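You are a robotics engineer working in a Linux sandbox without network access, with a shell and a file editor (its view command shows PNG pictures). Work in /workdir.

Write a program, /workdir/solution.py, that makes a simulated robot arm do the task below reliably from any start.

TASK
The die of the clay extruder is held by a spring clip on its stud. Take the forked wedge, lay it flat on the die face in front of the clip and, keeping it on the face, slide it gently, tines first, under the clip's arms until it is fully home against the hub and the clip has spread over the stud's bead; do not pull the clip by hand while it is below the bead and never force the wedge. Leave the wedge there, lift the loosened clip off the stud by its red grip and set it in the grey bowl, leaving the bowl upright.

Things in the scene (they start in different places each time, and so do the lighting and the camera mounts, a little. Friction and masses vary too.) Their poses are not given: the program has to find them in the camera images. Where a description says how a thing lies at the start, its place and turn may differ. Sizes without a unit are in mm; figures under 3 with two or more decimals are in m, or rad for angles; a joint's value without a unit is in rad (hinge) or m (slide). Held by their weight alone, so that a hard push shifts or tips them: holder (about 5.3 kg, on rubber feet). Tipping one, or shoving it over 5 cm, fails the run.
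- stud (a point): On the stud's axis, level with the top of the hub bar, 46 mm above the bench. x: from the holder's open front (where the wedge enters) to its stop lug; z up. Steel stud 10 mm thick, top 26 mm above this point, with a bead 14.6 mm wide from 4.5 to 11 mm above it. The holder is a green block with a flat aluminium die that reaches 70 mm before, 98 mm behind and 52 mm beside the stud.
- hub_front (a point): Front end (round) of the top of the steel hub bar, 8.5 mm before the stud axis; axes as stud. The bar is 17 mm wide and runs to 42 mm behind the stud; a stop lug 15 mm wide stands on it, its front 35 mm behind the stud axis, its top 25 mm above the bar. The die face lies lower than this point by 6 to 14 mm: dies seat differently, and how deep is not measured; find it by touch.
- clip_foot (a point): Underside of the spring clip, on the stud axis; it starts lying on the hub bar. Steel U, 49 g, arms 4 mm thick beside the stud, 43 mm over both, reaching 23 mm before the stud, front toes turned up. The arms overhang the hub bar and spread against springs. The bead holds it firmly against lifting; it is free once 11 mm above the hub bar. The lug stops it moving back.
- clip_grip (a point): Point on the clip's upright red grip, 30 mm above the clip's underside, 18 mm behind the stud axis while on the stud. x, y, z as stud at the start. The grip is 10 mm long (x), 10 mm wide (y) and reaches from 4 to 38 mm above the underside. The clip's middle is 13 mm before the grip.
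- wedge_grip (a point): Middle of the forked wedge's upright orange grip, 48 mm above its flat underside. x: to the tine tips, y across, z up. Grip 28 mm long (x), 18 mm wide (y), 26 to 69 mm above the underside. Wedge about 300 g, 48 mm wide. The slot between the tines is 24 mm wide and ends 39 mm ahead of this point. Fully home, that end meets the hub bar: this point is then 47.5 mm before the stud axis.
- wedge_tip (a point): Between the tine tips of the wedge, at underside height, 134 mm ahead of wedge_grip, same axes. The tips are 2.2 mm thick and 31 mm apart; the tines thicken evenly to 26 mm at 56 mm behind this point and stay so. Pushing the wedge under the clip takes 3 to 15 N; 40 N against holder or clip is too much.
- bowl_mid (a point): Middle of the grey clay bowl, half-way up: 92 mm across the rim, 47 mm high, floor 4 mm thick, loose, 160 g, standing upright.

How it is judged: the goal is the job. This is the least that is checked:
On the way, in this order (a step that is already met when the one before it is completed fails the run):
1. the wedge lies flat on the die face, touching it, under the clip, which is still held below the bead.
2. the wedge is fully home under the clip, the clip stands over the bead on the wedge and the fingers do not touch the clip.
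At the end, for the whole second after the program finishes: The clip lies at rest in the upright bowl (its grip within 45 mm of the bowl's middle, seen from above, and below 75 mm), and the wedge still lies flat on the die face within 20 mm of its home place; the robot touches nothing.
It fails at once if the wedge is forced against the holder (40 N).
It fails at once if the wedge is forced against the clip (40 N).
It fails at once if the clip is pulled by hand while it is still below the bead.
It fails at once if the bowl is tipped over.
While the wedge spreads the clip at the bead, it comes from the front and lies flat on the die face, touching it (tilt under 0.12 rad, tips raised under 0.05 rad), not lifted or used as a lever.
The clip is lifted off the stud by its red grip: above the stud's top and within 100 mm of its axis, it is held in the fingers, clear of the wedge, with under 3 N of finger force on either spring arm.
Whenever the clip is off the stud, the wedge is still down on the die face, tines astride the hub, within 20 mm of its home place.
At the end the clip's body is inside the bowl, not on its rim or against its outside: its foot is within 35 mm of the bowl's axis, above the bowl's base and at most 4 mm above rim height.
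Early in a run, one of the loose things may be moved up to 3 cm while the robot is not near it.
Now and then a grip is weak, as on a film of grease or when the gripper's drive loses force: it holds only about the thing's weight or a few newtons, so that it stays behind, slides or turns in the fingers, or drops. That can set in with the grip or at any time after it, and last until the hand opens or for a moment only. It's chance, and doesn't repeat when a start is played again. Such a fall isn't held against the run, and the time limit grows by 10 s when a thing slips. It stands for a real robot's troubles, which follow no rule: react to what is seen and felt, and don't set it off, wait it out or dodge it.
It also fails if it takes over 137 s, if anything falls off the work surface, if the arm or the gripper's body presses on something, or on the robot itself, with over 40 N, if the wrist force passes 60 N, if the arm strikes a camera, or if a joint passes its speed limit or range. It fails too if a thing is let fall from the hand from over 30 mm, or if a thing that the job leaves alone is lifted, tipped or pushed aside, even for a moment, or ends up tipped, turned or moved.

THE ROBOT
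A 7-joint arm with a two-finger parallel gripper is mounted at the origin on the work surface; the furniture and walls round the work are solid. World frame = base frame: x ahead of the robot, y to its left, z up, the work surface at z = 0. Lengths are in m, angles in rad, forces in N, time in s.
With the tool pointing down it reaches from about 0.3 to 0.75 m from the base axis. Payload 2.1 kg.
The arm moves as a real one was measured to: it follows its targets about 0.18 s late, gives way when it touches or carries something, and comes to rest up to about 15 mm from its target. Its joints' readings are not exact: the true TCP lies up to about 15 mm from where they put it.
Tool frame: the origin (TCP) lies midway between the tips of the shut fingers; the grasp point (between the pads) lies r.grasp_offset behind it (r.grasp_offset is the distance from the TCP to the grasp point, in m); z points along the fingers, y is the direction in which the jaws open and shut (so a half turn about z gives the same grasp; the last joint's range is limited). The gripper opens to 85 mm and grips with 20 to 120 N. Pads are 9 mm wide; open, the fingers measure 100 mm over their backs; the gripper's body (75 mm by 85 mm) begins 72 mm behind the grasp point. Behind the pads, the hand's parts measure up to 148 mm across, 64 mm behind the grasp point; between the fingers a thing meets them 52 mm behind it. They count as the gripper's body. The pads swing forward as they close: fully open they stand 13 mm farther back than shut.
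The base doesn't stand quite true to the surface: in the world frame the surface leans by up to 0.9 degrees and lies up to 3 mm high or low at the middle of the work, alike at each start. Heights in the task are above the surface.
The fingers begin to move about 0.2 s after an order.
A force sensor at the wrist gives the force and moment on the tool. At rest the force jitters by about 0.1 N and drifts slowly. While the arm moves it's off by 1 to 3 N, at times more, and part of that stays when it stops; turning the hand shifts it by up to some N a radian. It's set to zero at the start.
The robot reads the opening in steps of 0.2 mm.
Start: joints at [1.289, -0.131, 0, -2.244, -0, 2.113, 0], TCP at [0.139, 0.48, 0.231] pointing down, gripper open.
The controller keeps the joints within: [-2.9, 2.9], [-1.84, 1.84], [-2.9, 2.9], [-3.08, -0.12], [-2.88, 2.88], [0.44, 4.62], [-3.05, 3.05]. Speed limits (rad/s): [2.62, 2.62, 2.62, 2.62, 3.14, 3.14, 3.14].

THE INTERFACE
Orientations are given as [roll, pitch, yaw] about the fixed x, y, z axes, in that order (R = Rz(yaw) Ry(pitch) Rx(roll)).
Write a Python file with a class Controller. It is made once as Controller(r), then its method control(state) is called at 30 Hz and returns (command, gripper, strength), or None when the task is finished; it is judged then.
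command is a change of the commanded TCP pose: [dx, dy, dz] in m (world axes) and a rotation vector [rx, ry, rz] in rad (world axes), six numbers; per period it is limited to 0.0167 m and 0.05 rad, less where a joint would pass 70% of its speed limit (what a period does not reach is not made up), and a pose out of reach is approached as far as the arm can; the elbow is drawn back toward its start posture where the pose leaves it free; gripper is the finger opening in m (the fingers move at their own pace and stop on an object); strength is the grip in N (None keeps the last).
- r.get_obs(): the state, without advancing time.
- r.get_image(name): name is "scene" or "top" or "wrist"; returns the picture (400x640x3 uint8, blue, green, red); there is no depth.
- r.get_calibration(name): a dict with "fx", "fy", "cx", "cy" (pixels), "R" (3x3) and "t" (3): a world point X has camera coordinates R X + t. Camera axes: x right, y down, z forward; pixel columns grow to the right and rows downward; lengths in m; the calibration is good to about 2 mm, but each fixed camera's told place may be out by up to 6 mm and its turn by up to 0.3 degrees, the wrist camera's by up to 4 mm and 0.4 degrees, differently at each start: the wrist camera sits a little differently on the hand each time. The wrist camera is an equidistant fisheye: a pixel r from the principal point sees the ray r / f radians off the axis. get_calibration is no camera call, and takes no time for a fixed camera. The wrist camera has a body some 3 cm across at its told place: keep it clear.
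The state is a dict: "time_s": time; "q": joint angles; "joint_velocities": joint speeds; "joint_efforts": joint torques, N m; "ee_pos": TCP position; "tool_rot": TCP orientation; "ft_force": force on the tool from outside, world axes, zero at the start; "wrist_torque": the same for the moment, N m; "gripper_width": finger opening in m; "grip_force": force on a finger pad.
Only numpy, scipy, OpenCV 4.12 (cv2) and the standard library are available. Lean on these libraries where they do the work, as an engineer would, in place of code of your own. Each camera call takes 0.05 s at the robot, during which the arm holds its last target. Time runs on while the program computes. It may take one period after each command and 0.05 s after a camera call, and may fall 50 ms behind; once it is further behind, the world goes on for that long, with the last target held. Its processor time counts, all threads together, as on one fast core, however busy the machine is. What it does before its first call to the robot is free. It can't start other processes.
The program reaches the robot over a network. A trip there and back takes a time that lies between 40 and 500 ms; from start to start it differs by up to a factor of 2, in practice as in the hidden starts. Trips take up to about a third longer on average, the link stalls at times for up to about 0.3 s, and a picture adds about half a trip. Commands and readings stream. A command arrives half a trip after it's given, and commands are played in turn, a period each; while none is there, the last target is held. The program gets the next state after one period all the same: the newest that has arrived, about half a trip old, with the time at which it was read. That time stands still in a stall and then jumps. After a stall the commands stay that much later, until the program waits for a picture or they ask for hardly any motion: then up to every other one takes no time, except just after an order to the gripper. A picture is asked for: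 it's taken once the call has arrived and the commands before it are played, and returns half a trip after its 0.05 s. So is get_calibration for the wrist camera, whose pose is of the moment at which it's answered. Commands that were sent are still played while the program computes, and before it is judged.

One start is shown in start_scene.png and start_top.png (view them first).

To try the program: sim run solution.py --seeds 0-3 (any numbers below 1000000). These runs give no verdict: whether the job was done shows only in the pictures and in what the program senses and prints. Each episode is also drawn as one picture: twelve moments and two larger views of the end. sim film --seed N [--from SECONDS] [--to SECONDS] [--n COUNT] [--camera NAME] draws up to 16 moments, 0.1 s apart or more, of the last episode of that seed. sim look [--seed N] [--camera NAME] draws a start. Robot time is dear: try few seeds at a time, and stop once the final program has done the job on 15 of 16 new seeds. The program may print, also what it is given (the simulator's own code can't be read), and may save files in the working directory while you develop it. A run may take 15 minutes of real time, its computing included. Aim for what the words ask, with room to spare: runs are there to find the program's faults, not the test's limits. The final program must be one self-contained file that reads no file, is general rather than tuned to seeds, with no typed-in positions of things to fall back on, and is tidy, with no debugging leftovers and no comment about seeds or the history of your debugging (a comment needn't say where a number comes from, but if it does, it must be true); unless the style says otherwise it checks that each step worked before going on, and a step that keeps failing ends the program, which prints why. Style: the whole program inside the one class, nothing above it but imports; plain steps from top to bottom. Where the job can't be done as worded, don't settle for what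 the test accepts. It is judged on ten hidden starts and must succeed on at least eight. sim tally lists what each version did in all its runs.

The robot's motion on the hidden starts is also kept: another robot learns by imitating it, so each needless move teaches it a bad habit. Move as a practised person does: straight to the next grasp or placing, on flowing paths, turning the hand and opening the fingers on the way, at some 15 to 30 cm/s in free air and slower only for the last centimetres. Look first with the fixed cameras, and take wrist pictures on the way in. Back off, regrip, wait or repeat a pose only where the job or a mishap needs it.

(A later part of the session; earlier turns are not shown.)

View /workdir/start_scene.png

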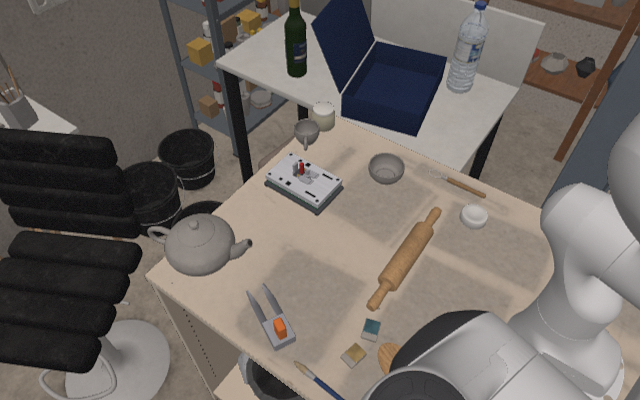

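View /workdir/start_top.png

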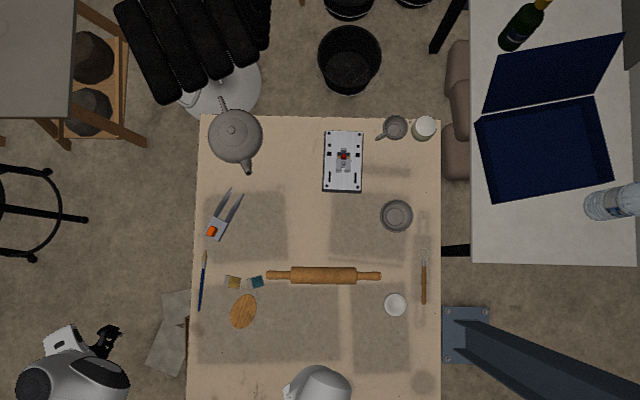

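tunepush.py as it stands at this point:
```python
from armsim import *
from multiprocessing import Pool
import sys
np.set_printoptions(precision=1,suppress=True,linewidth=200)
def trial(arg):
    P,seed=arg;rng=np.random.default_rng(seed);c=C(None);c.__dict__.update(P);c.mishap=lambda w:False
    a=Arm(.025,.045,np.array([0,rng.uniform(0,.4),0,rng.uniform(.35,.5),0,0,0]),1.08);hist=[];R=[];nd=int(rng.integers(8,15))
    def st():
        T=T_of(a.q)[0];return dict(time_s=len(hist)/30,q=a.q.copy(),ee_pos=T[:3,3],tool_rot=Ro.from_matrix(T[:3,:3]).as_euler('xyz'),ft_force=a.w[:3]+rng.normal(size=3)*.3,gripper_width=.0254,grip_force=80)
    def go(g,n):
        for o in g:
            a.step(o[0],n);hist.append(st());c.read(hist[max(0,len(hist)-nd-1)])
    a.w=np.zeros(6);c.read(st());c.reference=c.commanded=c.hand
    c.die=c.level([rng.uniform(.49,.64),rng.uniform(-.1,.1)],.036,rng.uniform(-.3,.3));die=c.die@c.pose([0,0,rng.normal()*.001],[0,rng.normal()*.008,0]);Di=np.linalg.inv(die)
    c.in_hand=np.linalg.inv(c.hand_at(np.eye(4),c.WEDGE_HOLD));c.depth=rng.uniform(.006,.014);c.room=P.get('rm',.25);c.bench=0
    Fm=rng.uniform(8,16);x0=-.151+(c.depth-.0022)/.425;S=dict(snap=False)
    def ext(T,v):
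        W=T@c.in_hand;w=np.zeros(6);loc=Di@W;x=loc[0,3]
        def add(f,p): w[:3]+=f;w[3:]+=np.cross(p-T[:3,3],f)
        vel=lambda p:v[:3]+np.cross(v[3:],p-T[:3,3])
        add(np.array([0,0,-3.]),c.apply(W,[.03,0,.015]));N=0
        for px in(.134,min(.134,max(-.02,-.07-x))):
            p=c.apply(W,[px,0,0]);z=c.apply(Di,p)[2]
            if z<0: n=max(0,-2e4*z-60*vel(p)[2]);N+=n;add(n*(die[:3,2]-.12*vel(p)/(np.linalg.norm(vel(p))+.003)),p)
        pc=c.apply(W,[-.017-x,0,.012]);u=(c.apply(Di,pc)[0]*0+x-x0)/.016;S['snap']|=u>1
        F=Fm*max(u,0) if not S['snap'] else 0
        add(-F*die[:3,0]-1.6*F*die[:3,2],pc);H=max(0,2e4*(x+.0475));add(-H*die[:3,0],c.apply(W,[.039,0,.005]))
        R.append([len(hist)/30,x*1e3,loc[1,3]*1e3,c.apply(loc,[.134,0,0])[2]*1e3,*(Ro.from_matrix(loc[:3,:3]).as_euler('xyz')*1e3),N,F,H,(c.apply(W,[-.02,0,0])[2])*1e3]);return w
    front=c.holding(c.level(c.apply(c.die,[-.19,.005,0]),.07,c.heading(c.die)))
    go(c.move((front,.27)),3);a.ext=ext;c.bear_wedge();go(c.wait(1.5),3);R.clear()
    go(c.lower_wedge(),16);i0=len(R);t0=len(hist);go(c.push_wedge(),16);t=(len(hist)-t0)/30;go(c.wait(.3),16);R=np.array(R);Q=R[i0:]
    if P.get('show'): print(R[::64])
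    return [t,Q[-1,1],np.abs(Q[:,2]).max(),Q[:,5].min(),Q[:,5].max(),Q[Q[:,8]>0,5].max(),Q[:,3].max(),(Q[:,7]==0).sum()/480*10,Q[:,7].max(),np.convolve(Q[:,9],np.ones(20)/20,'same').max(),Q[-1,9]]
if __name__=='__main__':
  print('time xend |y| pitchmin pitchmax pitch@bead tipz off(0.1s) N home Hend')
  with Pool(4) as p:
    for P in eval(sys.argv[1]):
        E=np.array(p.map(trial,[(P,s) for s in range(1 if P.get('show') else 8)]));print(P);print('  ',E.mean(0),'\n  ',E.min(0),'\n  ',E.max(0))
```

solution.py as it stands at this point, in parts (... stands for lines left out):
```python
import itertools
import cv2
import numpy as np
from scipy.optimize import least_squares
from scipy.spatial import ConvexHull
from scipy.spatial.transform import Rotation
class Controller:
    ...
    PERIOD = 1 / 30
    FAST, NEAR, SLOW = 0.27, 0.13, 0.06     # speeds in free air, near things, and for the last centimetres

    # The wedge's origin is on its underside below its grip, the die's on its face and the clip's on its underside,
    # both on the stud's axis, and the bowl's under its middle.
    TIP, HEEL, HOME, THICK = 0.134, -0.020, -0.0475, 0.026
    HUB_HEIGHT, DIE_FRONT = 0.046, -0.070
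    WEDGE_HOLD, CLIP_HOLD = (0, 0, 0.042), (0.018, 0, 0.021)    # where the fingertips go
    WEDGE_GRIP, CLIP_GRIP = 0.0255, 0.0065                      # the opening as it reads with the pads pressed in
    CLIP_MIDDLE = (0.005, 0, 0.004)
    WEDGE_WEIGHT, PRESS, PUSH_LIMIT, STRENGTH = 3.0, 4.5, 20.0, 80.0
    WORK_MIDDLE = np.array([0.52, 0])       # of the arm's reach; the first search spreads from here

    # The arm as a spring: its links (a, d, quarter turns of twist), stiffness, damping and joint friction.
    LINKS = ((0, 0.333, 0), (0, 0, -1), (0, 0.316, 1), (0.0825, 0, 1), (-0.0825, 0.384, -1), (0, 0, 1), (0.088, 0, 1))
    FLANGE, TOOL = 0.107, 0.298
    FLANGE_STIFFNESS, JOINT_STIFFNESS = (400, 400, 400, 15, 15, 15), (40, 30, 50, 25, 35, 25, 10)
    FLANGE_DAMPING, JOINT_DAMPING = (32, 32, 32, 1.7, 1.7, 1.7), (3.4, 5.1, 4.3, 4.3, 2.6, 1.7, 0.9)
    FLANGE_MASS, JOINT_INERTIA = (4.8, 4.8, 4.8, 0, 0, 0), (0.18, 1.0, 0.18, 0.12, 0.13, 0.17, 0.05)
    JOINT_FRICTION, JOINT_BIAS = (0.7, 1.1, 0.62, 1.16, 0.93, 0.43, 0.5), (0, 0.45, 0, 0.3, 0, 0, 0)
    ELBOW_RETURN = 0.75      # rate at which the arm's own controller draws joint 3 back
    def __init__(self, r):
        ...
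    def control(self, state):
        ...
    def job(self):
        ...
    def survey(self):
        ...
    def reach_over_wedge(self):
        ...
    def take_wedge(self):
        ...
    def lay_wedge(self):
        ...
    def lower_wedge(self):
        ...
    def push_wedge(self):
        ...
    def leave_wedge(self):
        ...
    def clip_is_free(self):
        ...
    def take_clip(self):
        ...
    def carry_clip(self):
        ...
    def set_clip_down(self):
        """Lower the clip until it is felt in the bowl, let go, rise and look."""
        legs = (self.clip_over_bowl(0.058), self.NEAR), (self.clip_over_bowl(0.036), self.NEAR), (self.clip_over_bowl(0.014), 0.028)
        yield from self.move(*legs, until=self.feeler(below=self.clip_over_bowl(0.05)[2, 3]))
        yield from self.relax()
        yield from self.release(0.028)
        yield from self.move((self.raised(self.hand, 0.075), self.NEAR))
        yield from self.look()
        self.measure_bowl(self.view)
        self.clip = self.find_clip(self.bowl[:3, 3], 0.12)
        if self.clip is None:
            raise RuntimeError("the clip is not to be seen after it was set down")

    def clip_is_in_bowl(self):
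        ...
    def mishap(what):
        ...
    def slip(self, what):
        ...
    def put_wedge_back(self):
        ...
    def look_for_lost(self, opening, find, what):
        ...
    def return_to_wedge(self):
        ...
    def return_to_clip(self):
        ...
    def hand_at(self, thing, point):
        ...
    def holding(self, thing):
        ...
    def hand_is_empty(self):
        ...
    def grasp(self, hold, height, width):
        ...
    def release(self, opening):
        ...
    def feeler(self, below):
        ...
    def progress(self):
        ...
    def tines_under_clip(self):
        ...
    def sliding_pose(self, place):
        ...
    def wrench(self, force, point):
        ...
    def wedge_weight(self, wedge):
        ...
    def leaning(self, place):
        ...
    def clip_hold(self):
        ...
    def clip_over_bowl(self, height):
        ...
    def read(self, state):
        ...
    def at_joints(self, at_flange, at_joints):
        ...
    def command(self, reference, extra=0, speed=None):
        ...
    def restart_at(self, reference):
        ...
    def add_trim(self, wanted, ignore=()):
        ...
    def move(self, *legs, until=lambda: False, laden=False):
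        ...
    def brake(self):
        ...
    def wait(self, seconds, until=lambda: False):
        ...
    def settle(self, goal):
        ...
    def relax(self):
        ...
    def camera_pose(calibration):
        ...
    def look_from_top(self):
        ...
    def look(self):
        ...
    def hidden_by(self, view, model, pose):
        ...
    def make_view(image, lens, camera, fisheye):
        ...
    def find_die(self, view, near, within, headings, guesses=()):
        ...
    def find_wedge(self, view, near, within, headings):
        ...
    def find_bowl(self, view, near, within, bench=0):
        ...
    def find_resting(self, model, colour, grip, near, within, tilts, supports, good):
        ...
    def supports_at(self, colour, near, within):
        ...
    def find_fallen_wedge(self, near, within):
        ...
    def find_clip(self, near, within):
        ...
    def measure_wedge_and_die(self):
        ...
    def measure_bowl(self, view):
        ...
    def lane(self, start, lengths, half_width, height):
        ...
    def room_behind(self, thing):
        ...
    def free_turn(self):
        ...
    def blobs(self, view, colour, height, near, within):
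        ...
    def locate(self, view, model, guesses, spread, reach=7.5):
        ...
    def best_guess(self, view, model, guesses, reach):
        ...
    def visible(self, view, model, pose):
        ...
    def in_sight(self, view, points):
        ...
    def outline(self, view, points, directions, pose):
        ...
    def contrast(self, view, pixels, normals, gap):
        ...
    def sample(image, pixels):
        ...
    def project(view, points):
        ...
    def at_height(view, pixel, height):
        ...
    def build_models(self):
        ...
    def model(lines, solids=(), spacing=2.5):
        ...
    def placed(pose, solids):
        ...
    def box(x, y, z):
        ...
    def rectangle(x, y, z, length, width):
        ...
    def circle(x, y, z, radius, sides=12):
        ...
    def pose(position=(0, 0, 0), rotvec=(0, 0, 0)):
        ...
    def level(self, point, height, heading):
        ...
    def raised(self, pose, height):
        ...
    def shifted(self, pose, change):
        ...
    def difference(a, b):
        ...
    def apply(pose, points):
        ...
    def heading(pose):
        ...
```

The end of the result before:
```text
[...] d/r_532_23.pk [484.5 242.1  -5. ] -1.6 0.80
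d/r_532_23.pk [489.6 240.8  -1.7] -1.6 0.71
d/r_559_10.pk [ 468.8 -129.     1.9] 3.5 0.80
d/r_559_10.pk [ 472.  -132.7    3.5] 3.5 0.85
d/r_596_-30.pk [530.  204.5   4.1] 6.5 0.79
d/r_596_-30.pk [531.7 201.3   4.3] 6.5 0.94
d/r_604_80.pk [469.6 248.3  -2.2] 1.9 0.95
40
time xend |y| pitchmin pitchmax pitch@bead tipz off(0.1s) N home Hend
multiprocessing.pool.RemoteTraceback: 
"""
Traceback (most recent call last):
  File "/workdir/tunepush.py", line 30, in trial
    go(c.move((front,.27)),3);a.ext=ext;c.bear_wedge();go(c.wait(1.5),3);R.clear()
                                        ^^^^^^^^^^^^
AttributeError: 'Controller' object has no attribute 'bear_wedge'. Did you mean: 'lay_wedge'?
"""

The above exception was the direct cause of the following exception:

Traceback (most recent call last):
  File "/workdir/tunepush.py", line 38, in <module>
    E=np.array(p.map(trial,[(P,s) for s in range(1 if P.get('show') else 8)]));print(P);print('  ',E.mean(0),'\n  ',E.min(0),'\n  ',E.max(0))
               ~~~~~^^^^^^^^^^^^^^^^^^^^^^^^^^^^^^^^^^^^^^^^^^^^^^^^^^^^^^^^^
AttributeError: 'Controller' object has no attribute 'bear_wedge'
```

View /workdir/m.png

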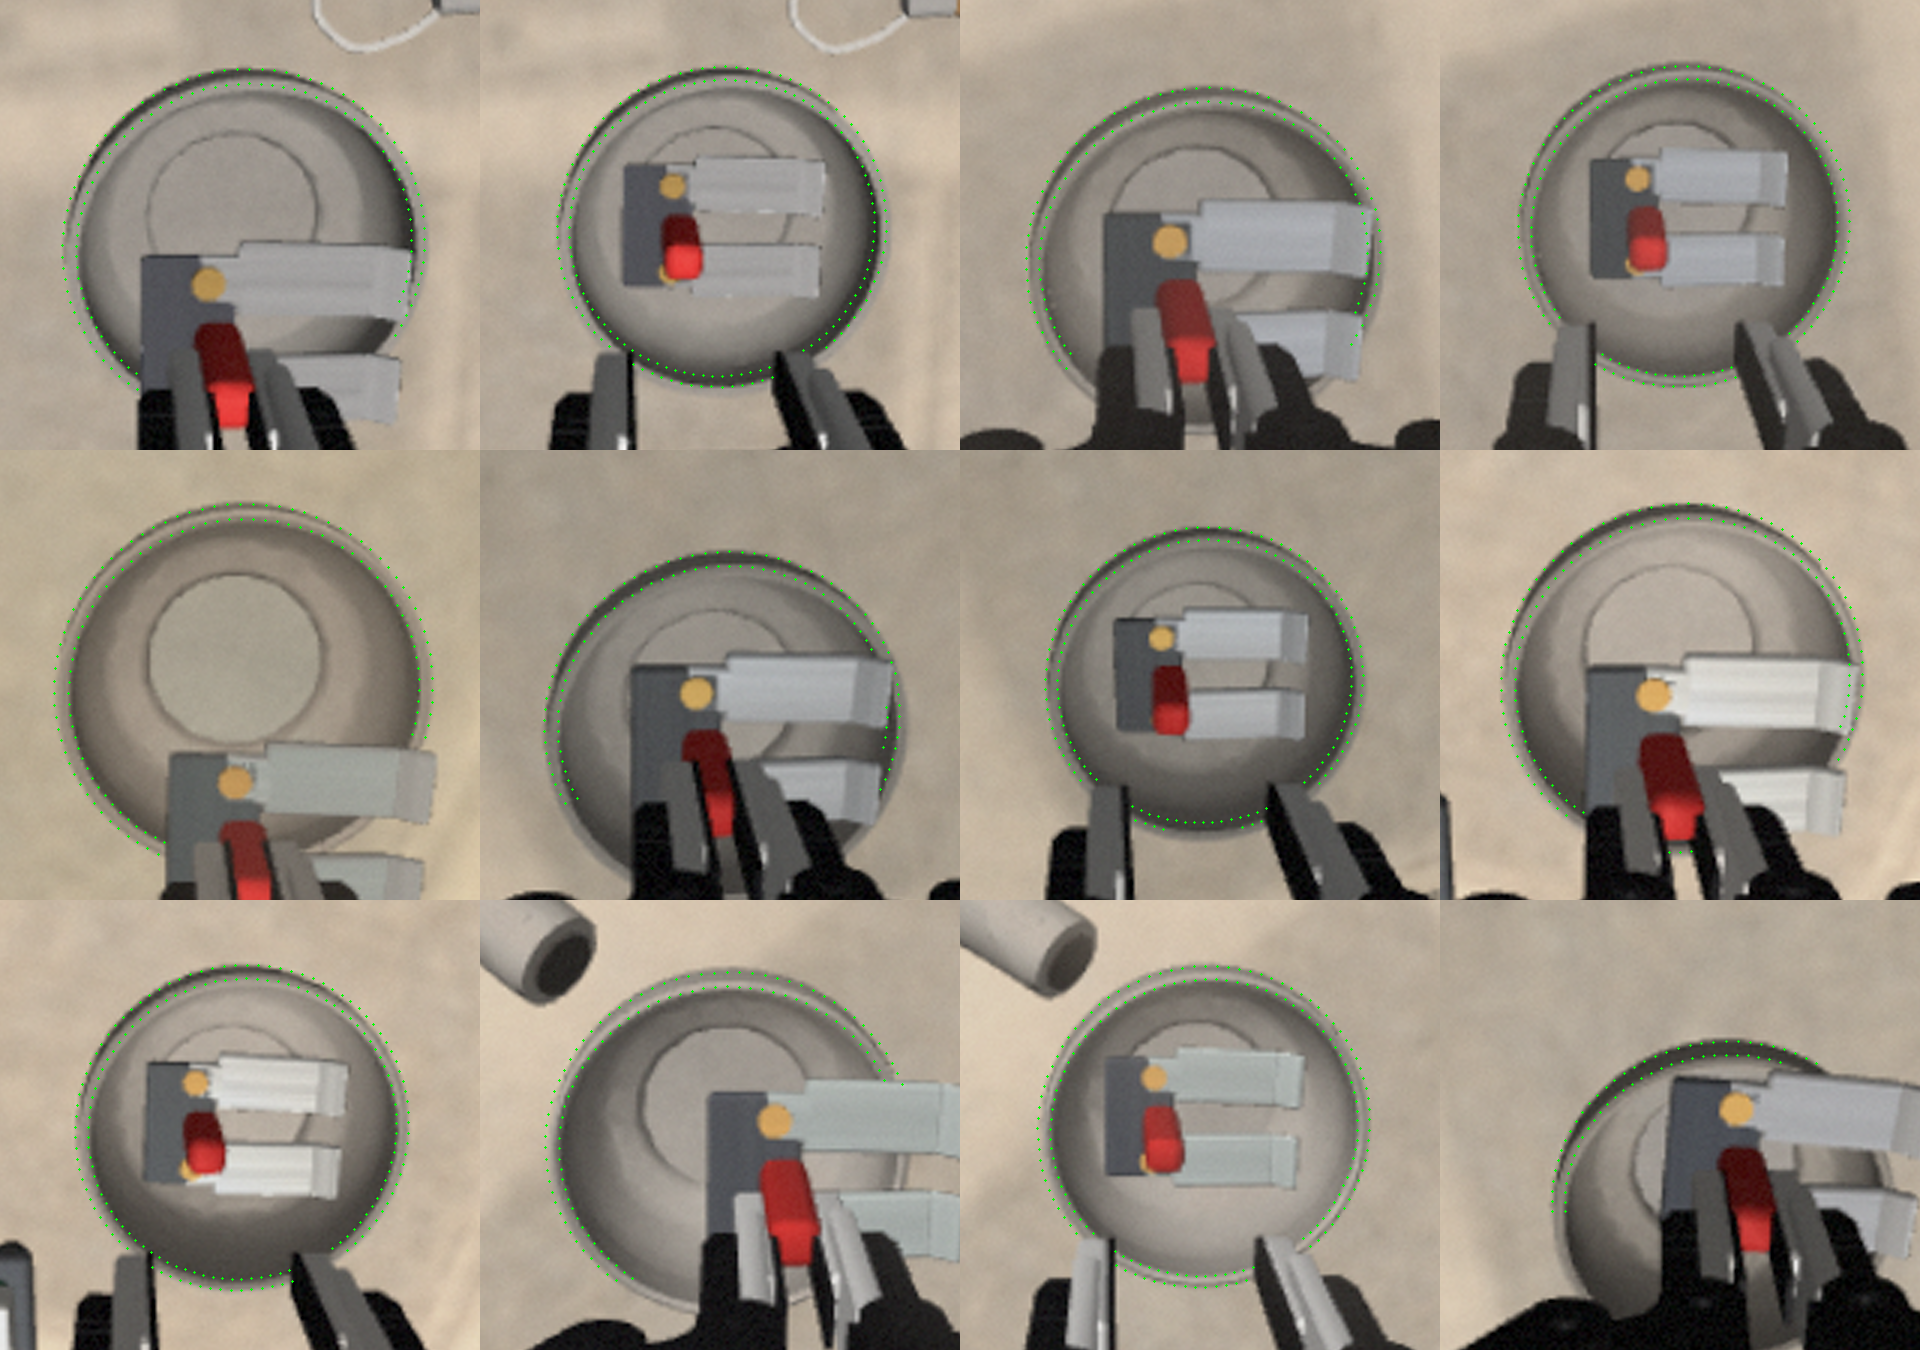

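```bash
cd /workdir; sed -i 's/c.bear_wedge()/c.load=c.wedge_weight(c.reference@c.in_hand)/' tunepush.py; sed -i 's/CLIP_MIDDLE = (0.005, 0, 0.004)/CLIP_MIDDLE = (0.007, 0, 0.004)/; s/self.clip_over_bowl(0.014), 0.028/self.clip_over_bowl(0.018), 0.028/' solution.py;  export OMP_NUM_THREADS=1;python3 tunepush.py "[{},dict(rm=.14),dict(rm=.14,show=1)]"
```

```text
time xend |y| pitchmin pitchmax pitch@bead tipz off(0.1s) N home Hend
[[   3.9 -190.2    4.7   35.4   -1.4    6.5   -0.1    0.     0.     0.    70.1]
 [   4.1 -190.4    4.5   35.1   -1.9    7.3   -0.1    0.     0.     0.    69.9]
 [   4.2 -187.8    3.3   33.8   -3.2   13.1   -0.7    0.     0.     0.    69.5]
 [   4.3 -179.4    0.6   29.7   -6.1   40.7   -2.1    0.     0.     0.    69.7]
 [   4.5 -168.6   -1.3   21.9   -6.9   74.1   -1.9    0.     0.     0.    67.1]
 [   4.6 -163.7   -2.1   12.1   -8.4   91.4   -1.     0.     0.     0.    60. ]
 [   4.7 -163.9   -1.2    5.2   -6.4   95.3    0.1    0.     0.     0.    53.7]
 [   4.9 -163.6   -0.2    2.3   -3.1   91.8    0.7    0.     0.     0.    50.3]
 [   5.  -164.     0.     1.4   -1.2   91.     0.6    0.     0.     0.    49.2]
 [   5.1 -164.    -0.2    1.5   -1.4   90.8   -0.1    0.     0.     0.    49.2]
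 [   5.3 -164.9   -0.7   -0.    -2.9   93.5   -0.3    2.     0.     0.    48.2]
 [   5.4 -165.    -0.8   -0.3   -3.7   93.8   -0.2    5.3    0.     0.    48. ]
 [   5.5 -164.9   -0.9   -0.2   -4.2   93.6   -0.     3.8    0.     0.    48. ]
 [   5.7 -164.9   -1.    -0.1   -4.7   93.5   -0.     2.6    0.     0.    48.1]
 [   5.8 -164.8   -0.9   -0.2   -4.3   93.3   -0.9    4.7    0.     0.    47.9]
 [   5.9 -162.7   -0.7   -0.2   -2.9   90.4   -0.9    4.8    0.     0.    47.5]
 [   6.1 -159.5   -0.6   -0.2   -1.9   87.5   -0.6    4.9    0.     0.    47. ]
 [   6.2 -156.4   -0.4   -0.2   -1.3   85.5   -0.5    4.9    0.     0.    46.8]
 [   6.3 -153.7   -0.3   -0.2   -0.8   84.3   -0.5    4.8    0.     0.    46.6]
 [   6.5 -150.9   -0.2   -0.2   -0.5   83.1   -0.4    4.8    0.     0.    46.4]
 [   6.6 -148.    -0.2   -0.2   -0.3   81.8   -0.3    4.8    0.     0.    46.2]
 [   6.7 -145.1   -0.1   -0.2   -0.2   80.6   -0.2    4.8    0.     0.    46.1]
 [   6.9 -142.2   -0.1   -0.2   -0.3   78.1   -0.3    4.8    0.     0.    45.7]
 [   7.  -140.2   -0.1   -0.4   -0.5   74.1   -0.3    8.7    1.6    0.    44.9]
 [   7.1 -139.5   -0.    -0.5   -0.5   72.    -0.2   10.     2.4    0.    44.5]
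 [   7.3 -138.3    0.1   -0.6   -0.6   69.    -0.1   12.5    3.4    0.    43.9]
 [   7.4 -137.2    0.1   -0.7   -0.5   65.2    0.    14.9    4.4    0.    43.2]
 [   7.5 -136.4    0.2   -0.9   -0.1   59.2    0.    17.3    5.2    0.    42.2]
 [   7.7 -135.7    0.2   -0.9    0.2   54.5    0.    18.4    5.9    0.    41.4]
 [   7.8 -135.     0.3   -1.     0.5   49.6    0.    19.6    6.5    0.    40.6]
 [   7.9 -134.4    0.3   -1.     0.8   45.5   -0.    19.7    7.     0.    40. ]
 [   8.1 -134.     0.3   -1.     1.1   42.2   -0.1   19.9    7.5    0.    39.5]
 [   8.2 -133.7    0.3   -1.     1.1   41.2   -0.1   19.2    7.7    0.    39.4]
 [   8.3 -133.1    0.3   -1.1    1.2   39.6   -0.2   21.6    8.3    0.    39. ]
 [   8.5 -132.5    0.3   -1.1    1.2   38.    -0.3   22.9    8.8    0.    38.7]
 [   8.6 -132.1    0.3   -1.2    1.3   36.9   -0.4   23.8    9.2    0.    38.5]
 [   8.7 -130.8    0.2   -1.3    1.1   36.4   -0.5   25.5   10.4    0.    38.3]
 [   8.9 -127.8    0.3   -1.6    0.5   37.4   -0.5   32.3   13.2    0.    38.1]
 [   9.  -126.7    0.3   -1.7   -0.    42.4   -0.5   34.    14.2    0.    38.8]
 [   9.1 -126.3    0.3   -1.7   -0.7   51.1   -0.5   34.2   14.6    0.    40.2]
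 [   9.3 -118.1    0.5    3.    -0.3   40.3   -1.     0.     0.     0.    43.2]
 [   9.4  -99.2   -0.4    5.4   -0.7   16.    -2.5    0.     0.     0.    42. ]
 [   9.5  -91.3   -1.2   -0.5   -2.4   14.3   -3.4    8.9    0.     0.    35.9]
 [   9.7  -84.6   -1.    -0.1   -2.6    8.    -3.3    1.1    0.     0.    35.4]
 [   9.8  -76.4   -1.2   -0.2   -3.5   11.5   -1.6    4.4    0.     0.    35.8]
 [   9.9  -67.8   -1.5   -0.3   -4.5   15.1   -0.3    5.1    0.     0.    36.4]
 [  10.1  -61.8   -1.5   -0.3   -4.9   15.4    0.3    5.3    0.     0.    36.4]
 [  10.2  -57.4   -1.4   -0.3   -5.2   16.1    0.6    5.     0.     0.    36.6]
 [  10.3  -52.7   -1.3   -0.3   -5.4   16.3    0.6    5.1    0.     0.    36.6]
 [  10.5  -48.8   -1.2   -0.3   -5.6   15.     0.5    5.1    0.     0.    36.5]
 [  10.6  -47.3   -1.2   -0.4   -5.9   16.4    0.6    7.4    0.     3.2   36.5]
 [  10.7  -47.3   -1.2   -0.4   -6.1   20.8    0.6    7.1    0.     3.8   37.3]
 [  10.9  -47.3   -1.1   -0.4   -6.    24.8    0.5    7.4    0.     4.6   37.8]
 [  11.   -47.2   -1.1   -0.4   -5.9   28.2    0.4    7.8    0.     5.8   38.3]
 [  11.1  -47.2   -1.    -0.4   -5.7   29.6    0.3    8.     0.     6.7   38.6]
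 [  11.3  -47.1   -1.    -0.4   -5.4   30.1    0.2    8.2    0.     7.7   38.6]
 [  11.4  -47.1   -0.9   -0.4   -5.1   30.4    0.1    8.4    0.     8.6   38.7]
 [  11.5  -47.1   -0.9   -0.4   -5.1   30.4    0.1    8.6    0.     8.2   38.7]
 [  11.7  -47.1   -0.9   -0.4   -5.1   30.6    0.1    8.8    0.     7.2   38.7]
 [  11.8  -47.2   -0.9   -0.3   -5.1   30.9    0.1    6.8    0.     5.1   38.8]
 [  11.9  -47.3   -0.9   -0.3   -5.1   30.9    0.1    6.5    0.     4.8   38.8]]
{}
   [  4.5 -47.3   1.7 -18.7  23.   22.5   5.3   3.7  28.1   8.9   4.2] 
   [  4.4 -47.4   0.8 -33.7  14.   13.4   3.3   2.5  24.8   7.7   2.2] 
   [  4.7 -47.2   2.7  -6.3  32.1  32.1   8.4   4.6  34.    9.9   5.5]
{'rm': 0.14}
   [  5.9 -47.3   2.1  -3.  107.7  73.7   4.4   3.   28.5   8.7   4.2] 
   [  5.7 -47.4   1.3 -31.   88.3  66.9   3.1   2.4  25.3   7.9   2.3] 
   [  6.1 -47.2   3.9   7.8 144.   81.7   7.    4.5  34.8  10.2   5.4]
{'rm': 0.14, 'show': 1}
   [  6.1 -47.3   1.6   7.8  93.6  77.8   6.3   3.4  34.8   8.6   4.8] 
   [  6.1 -47.3   1.6   7.8  93.6  77.8   6.3   3.4  34.8   8.6   4.8] 
   [  6.1 -47.3   1.6   7.8  93.6  77.8   6.3   3.4  34.8   8.6   4.8]
```

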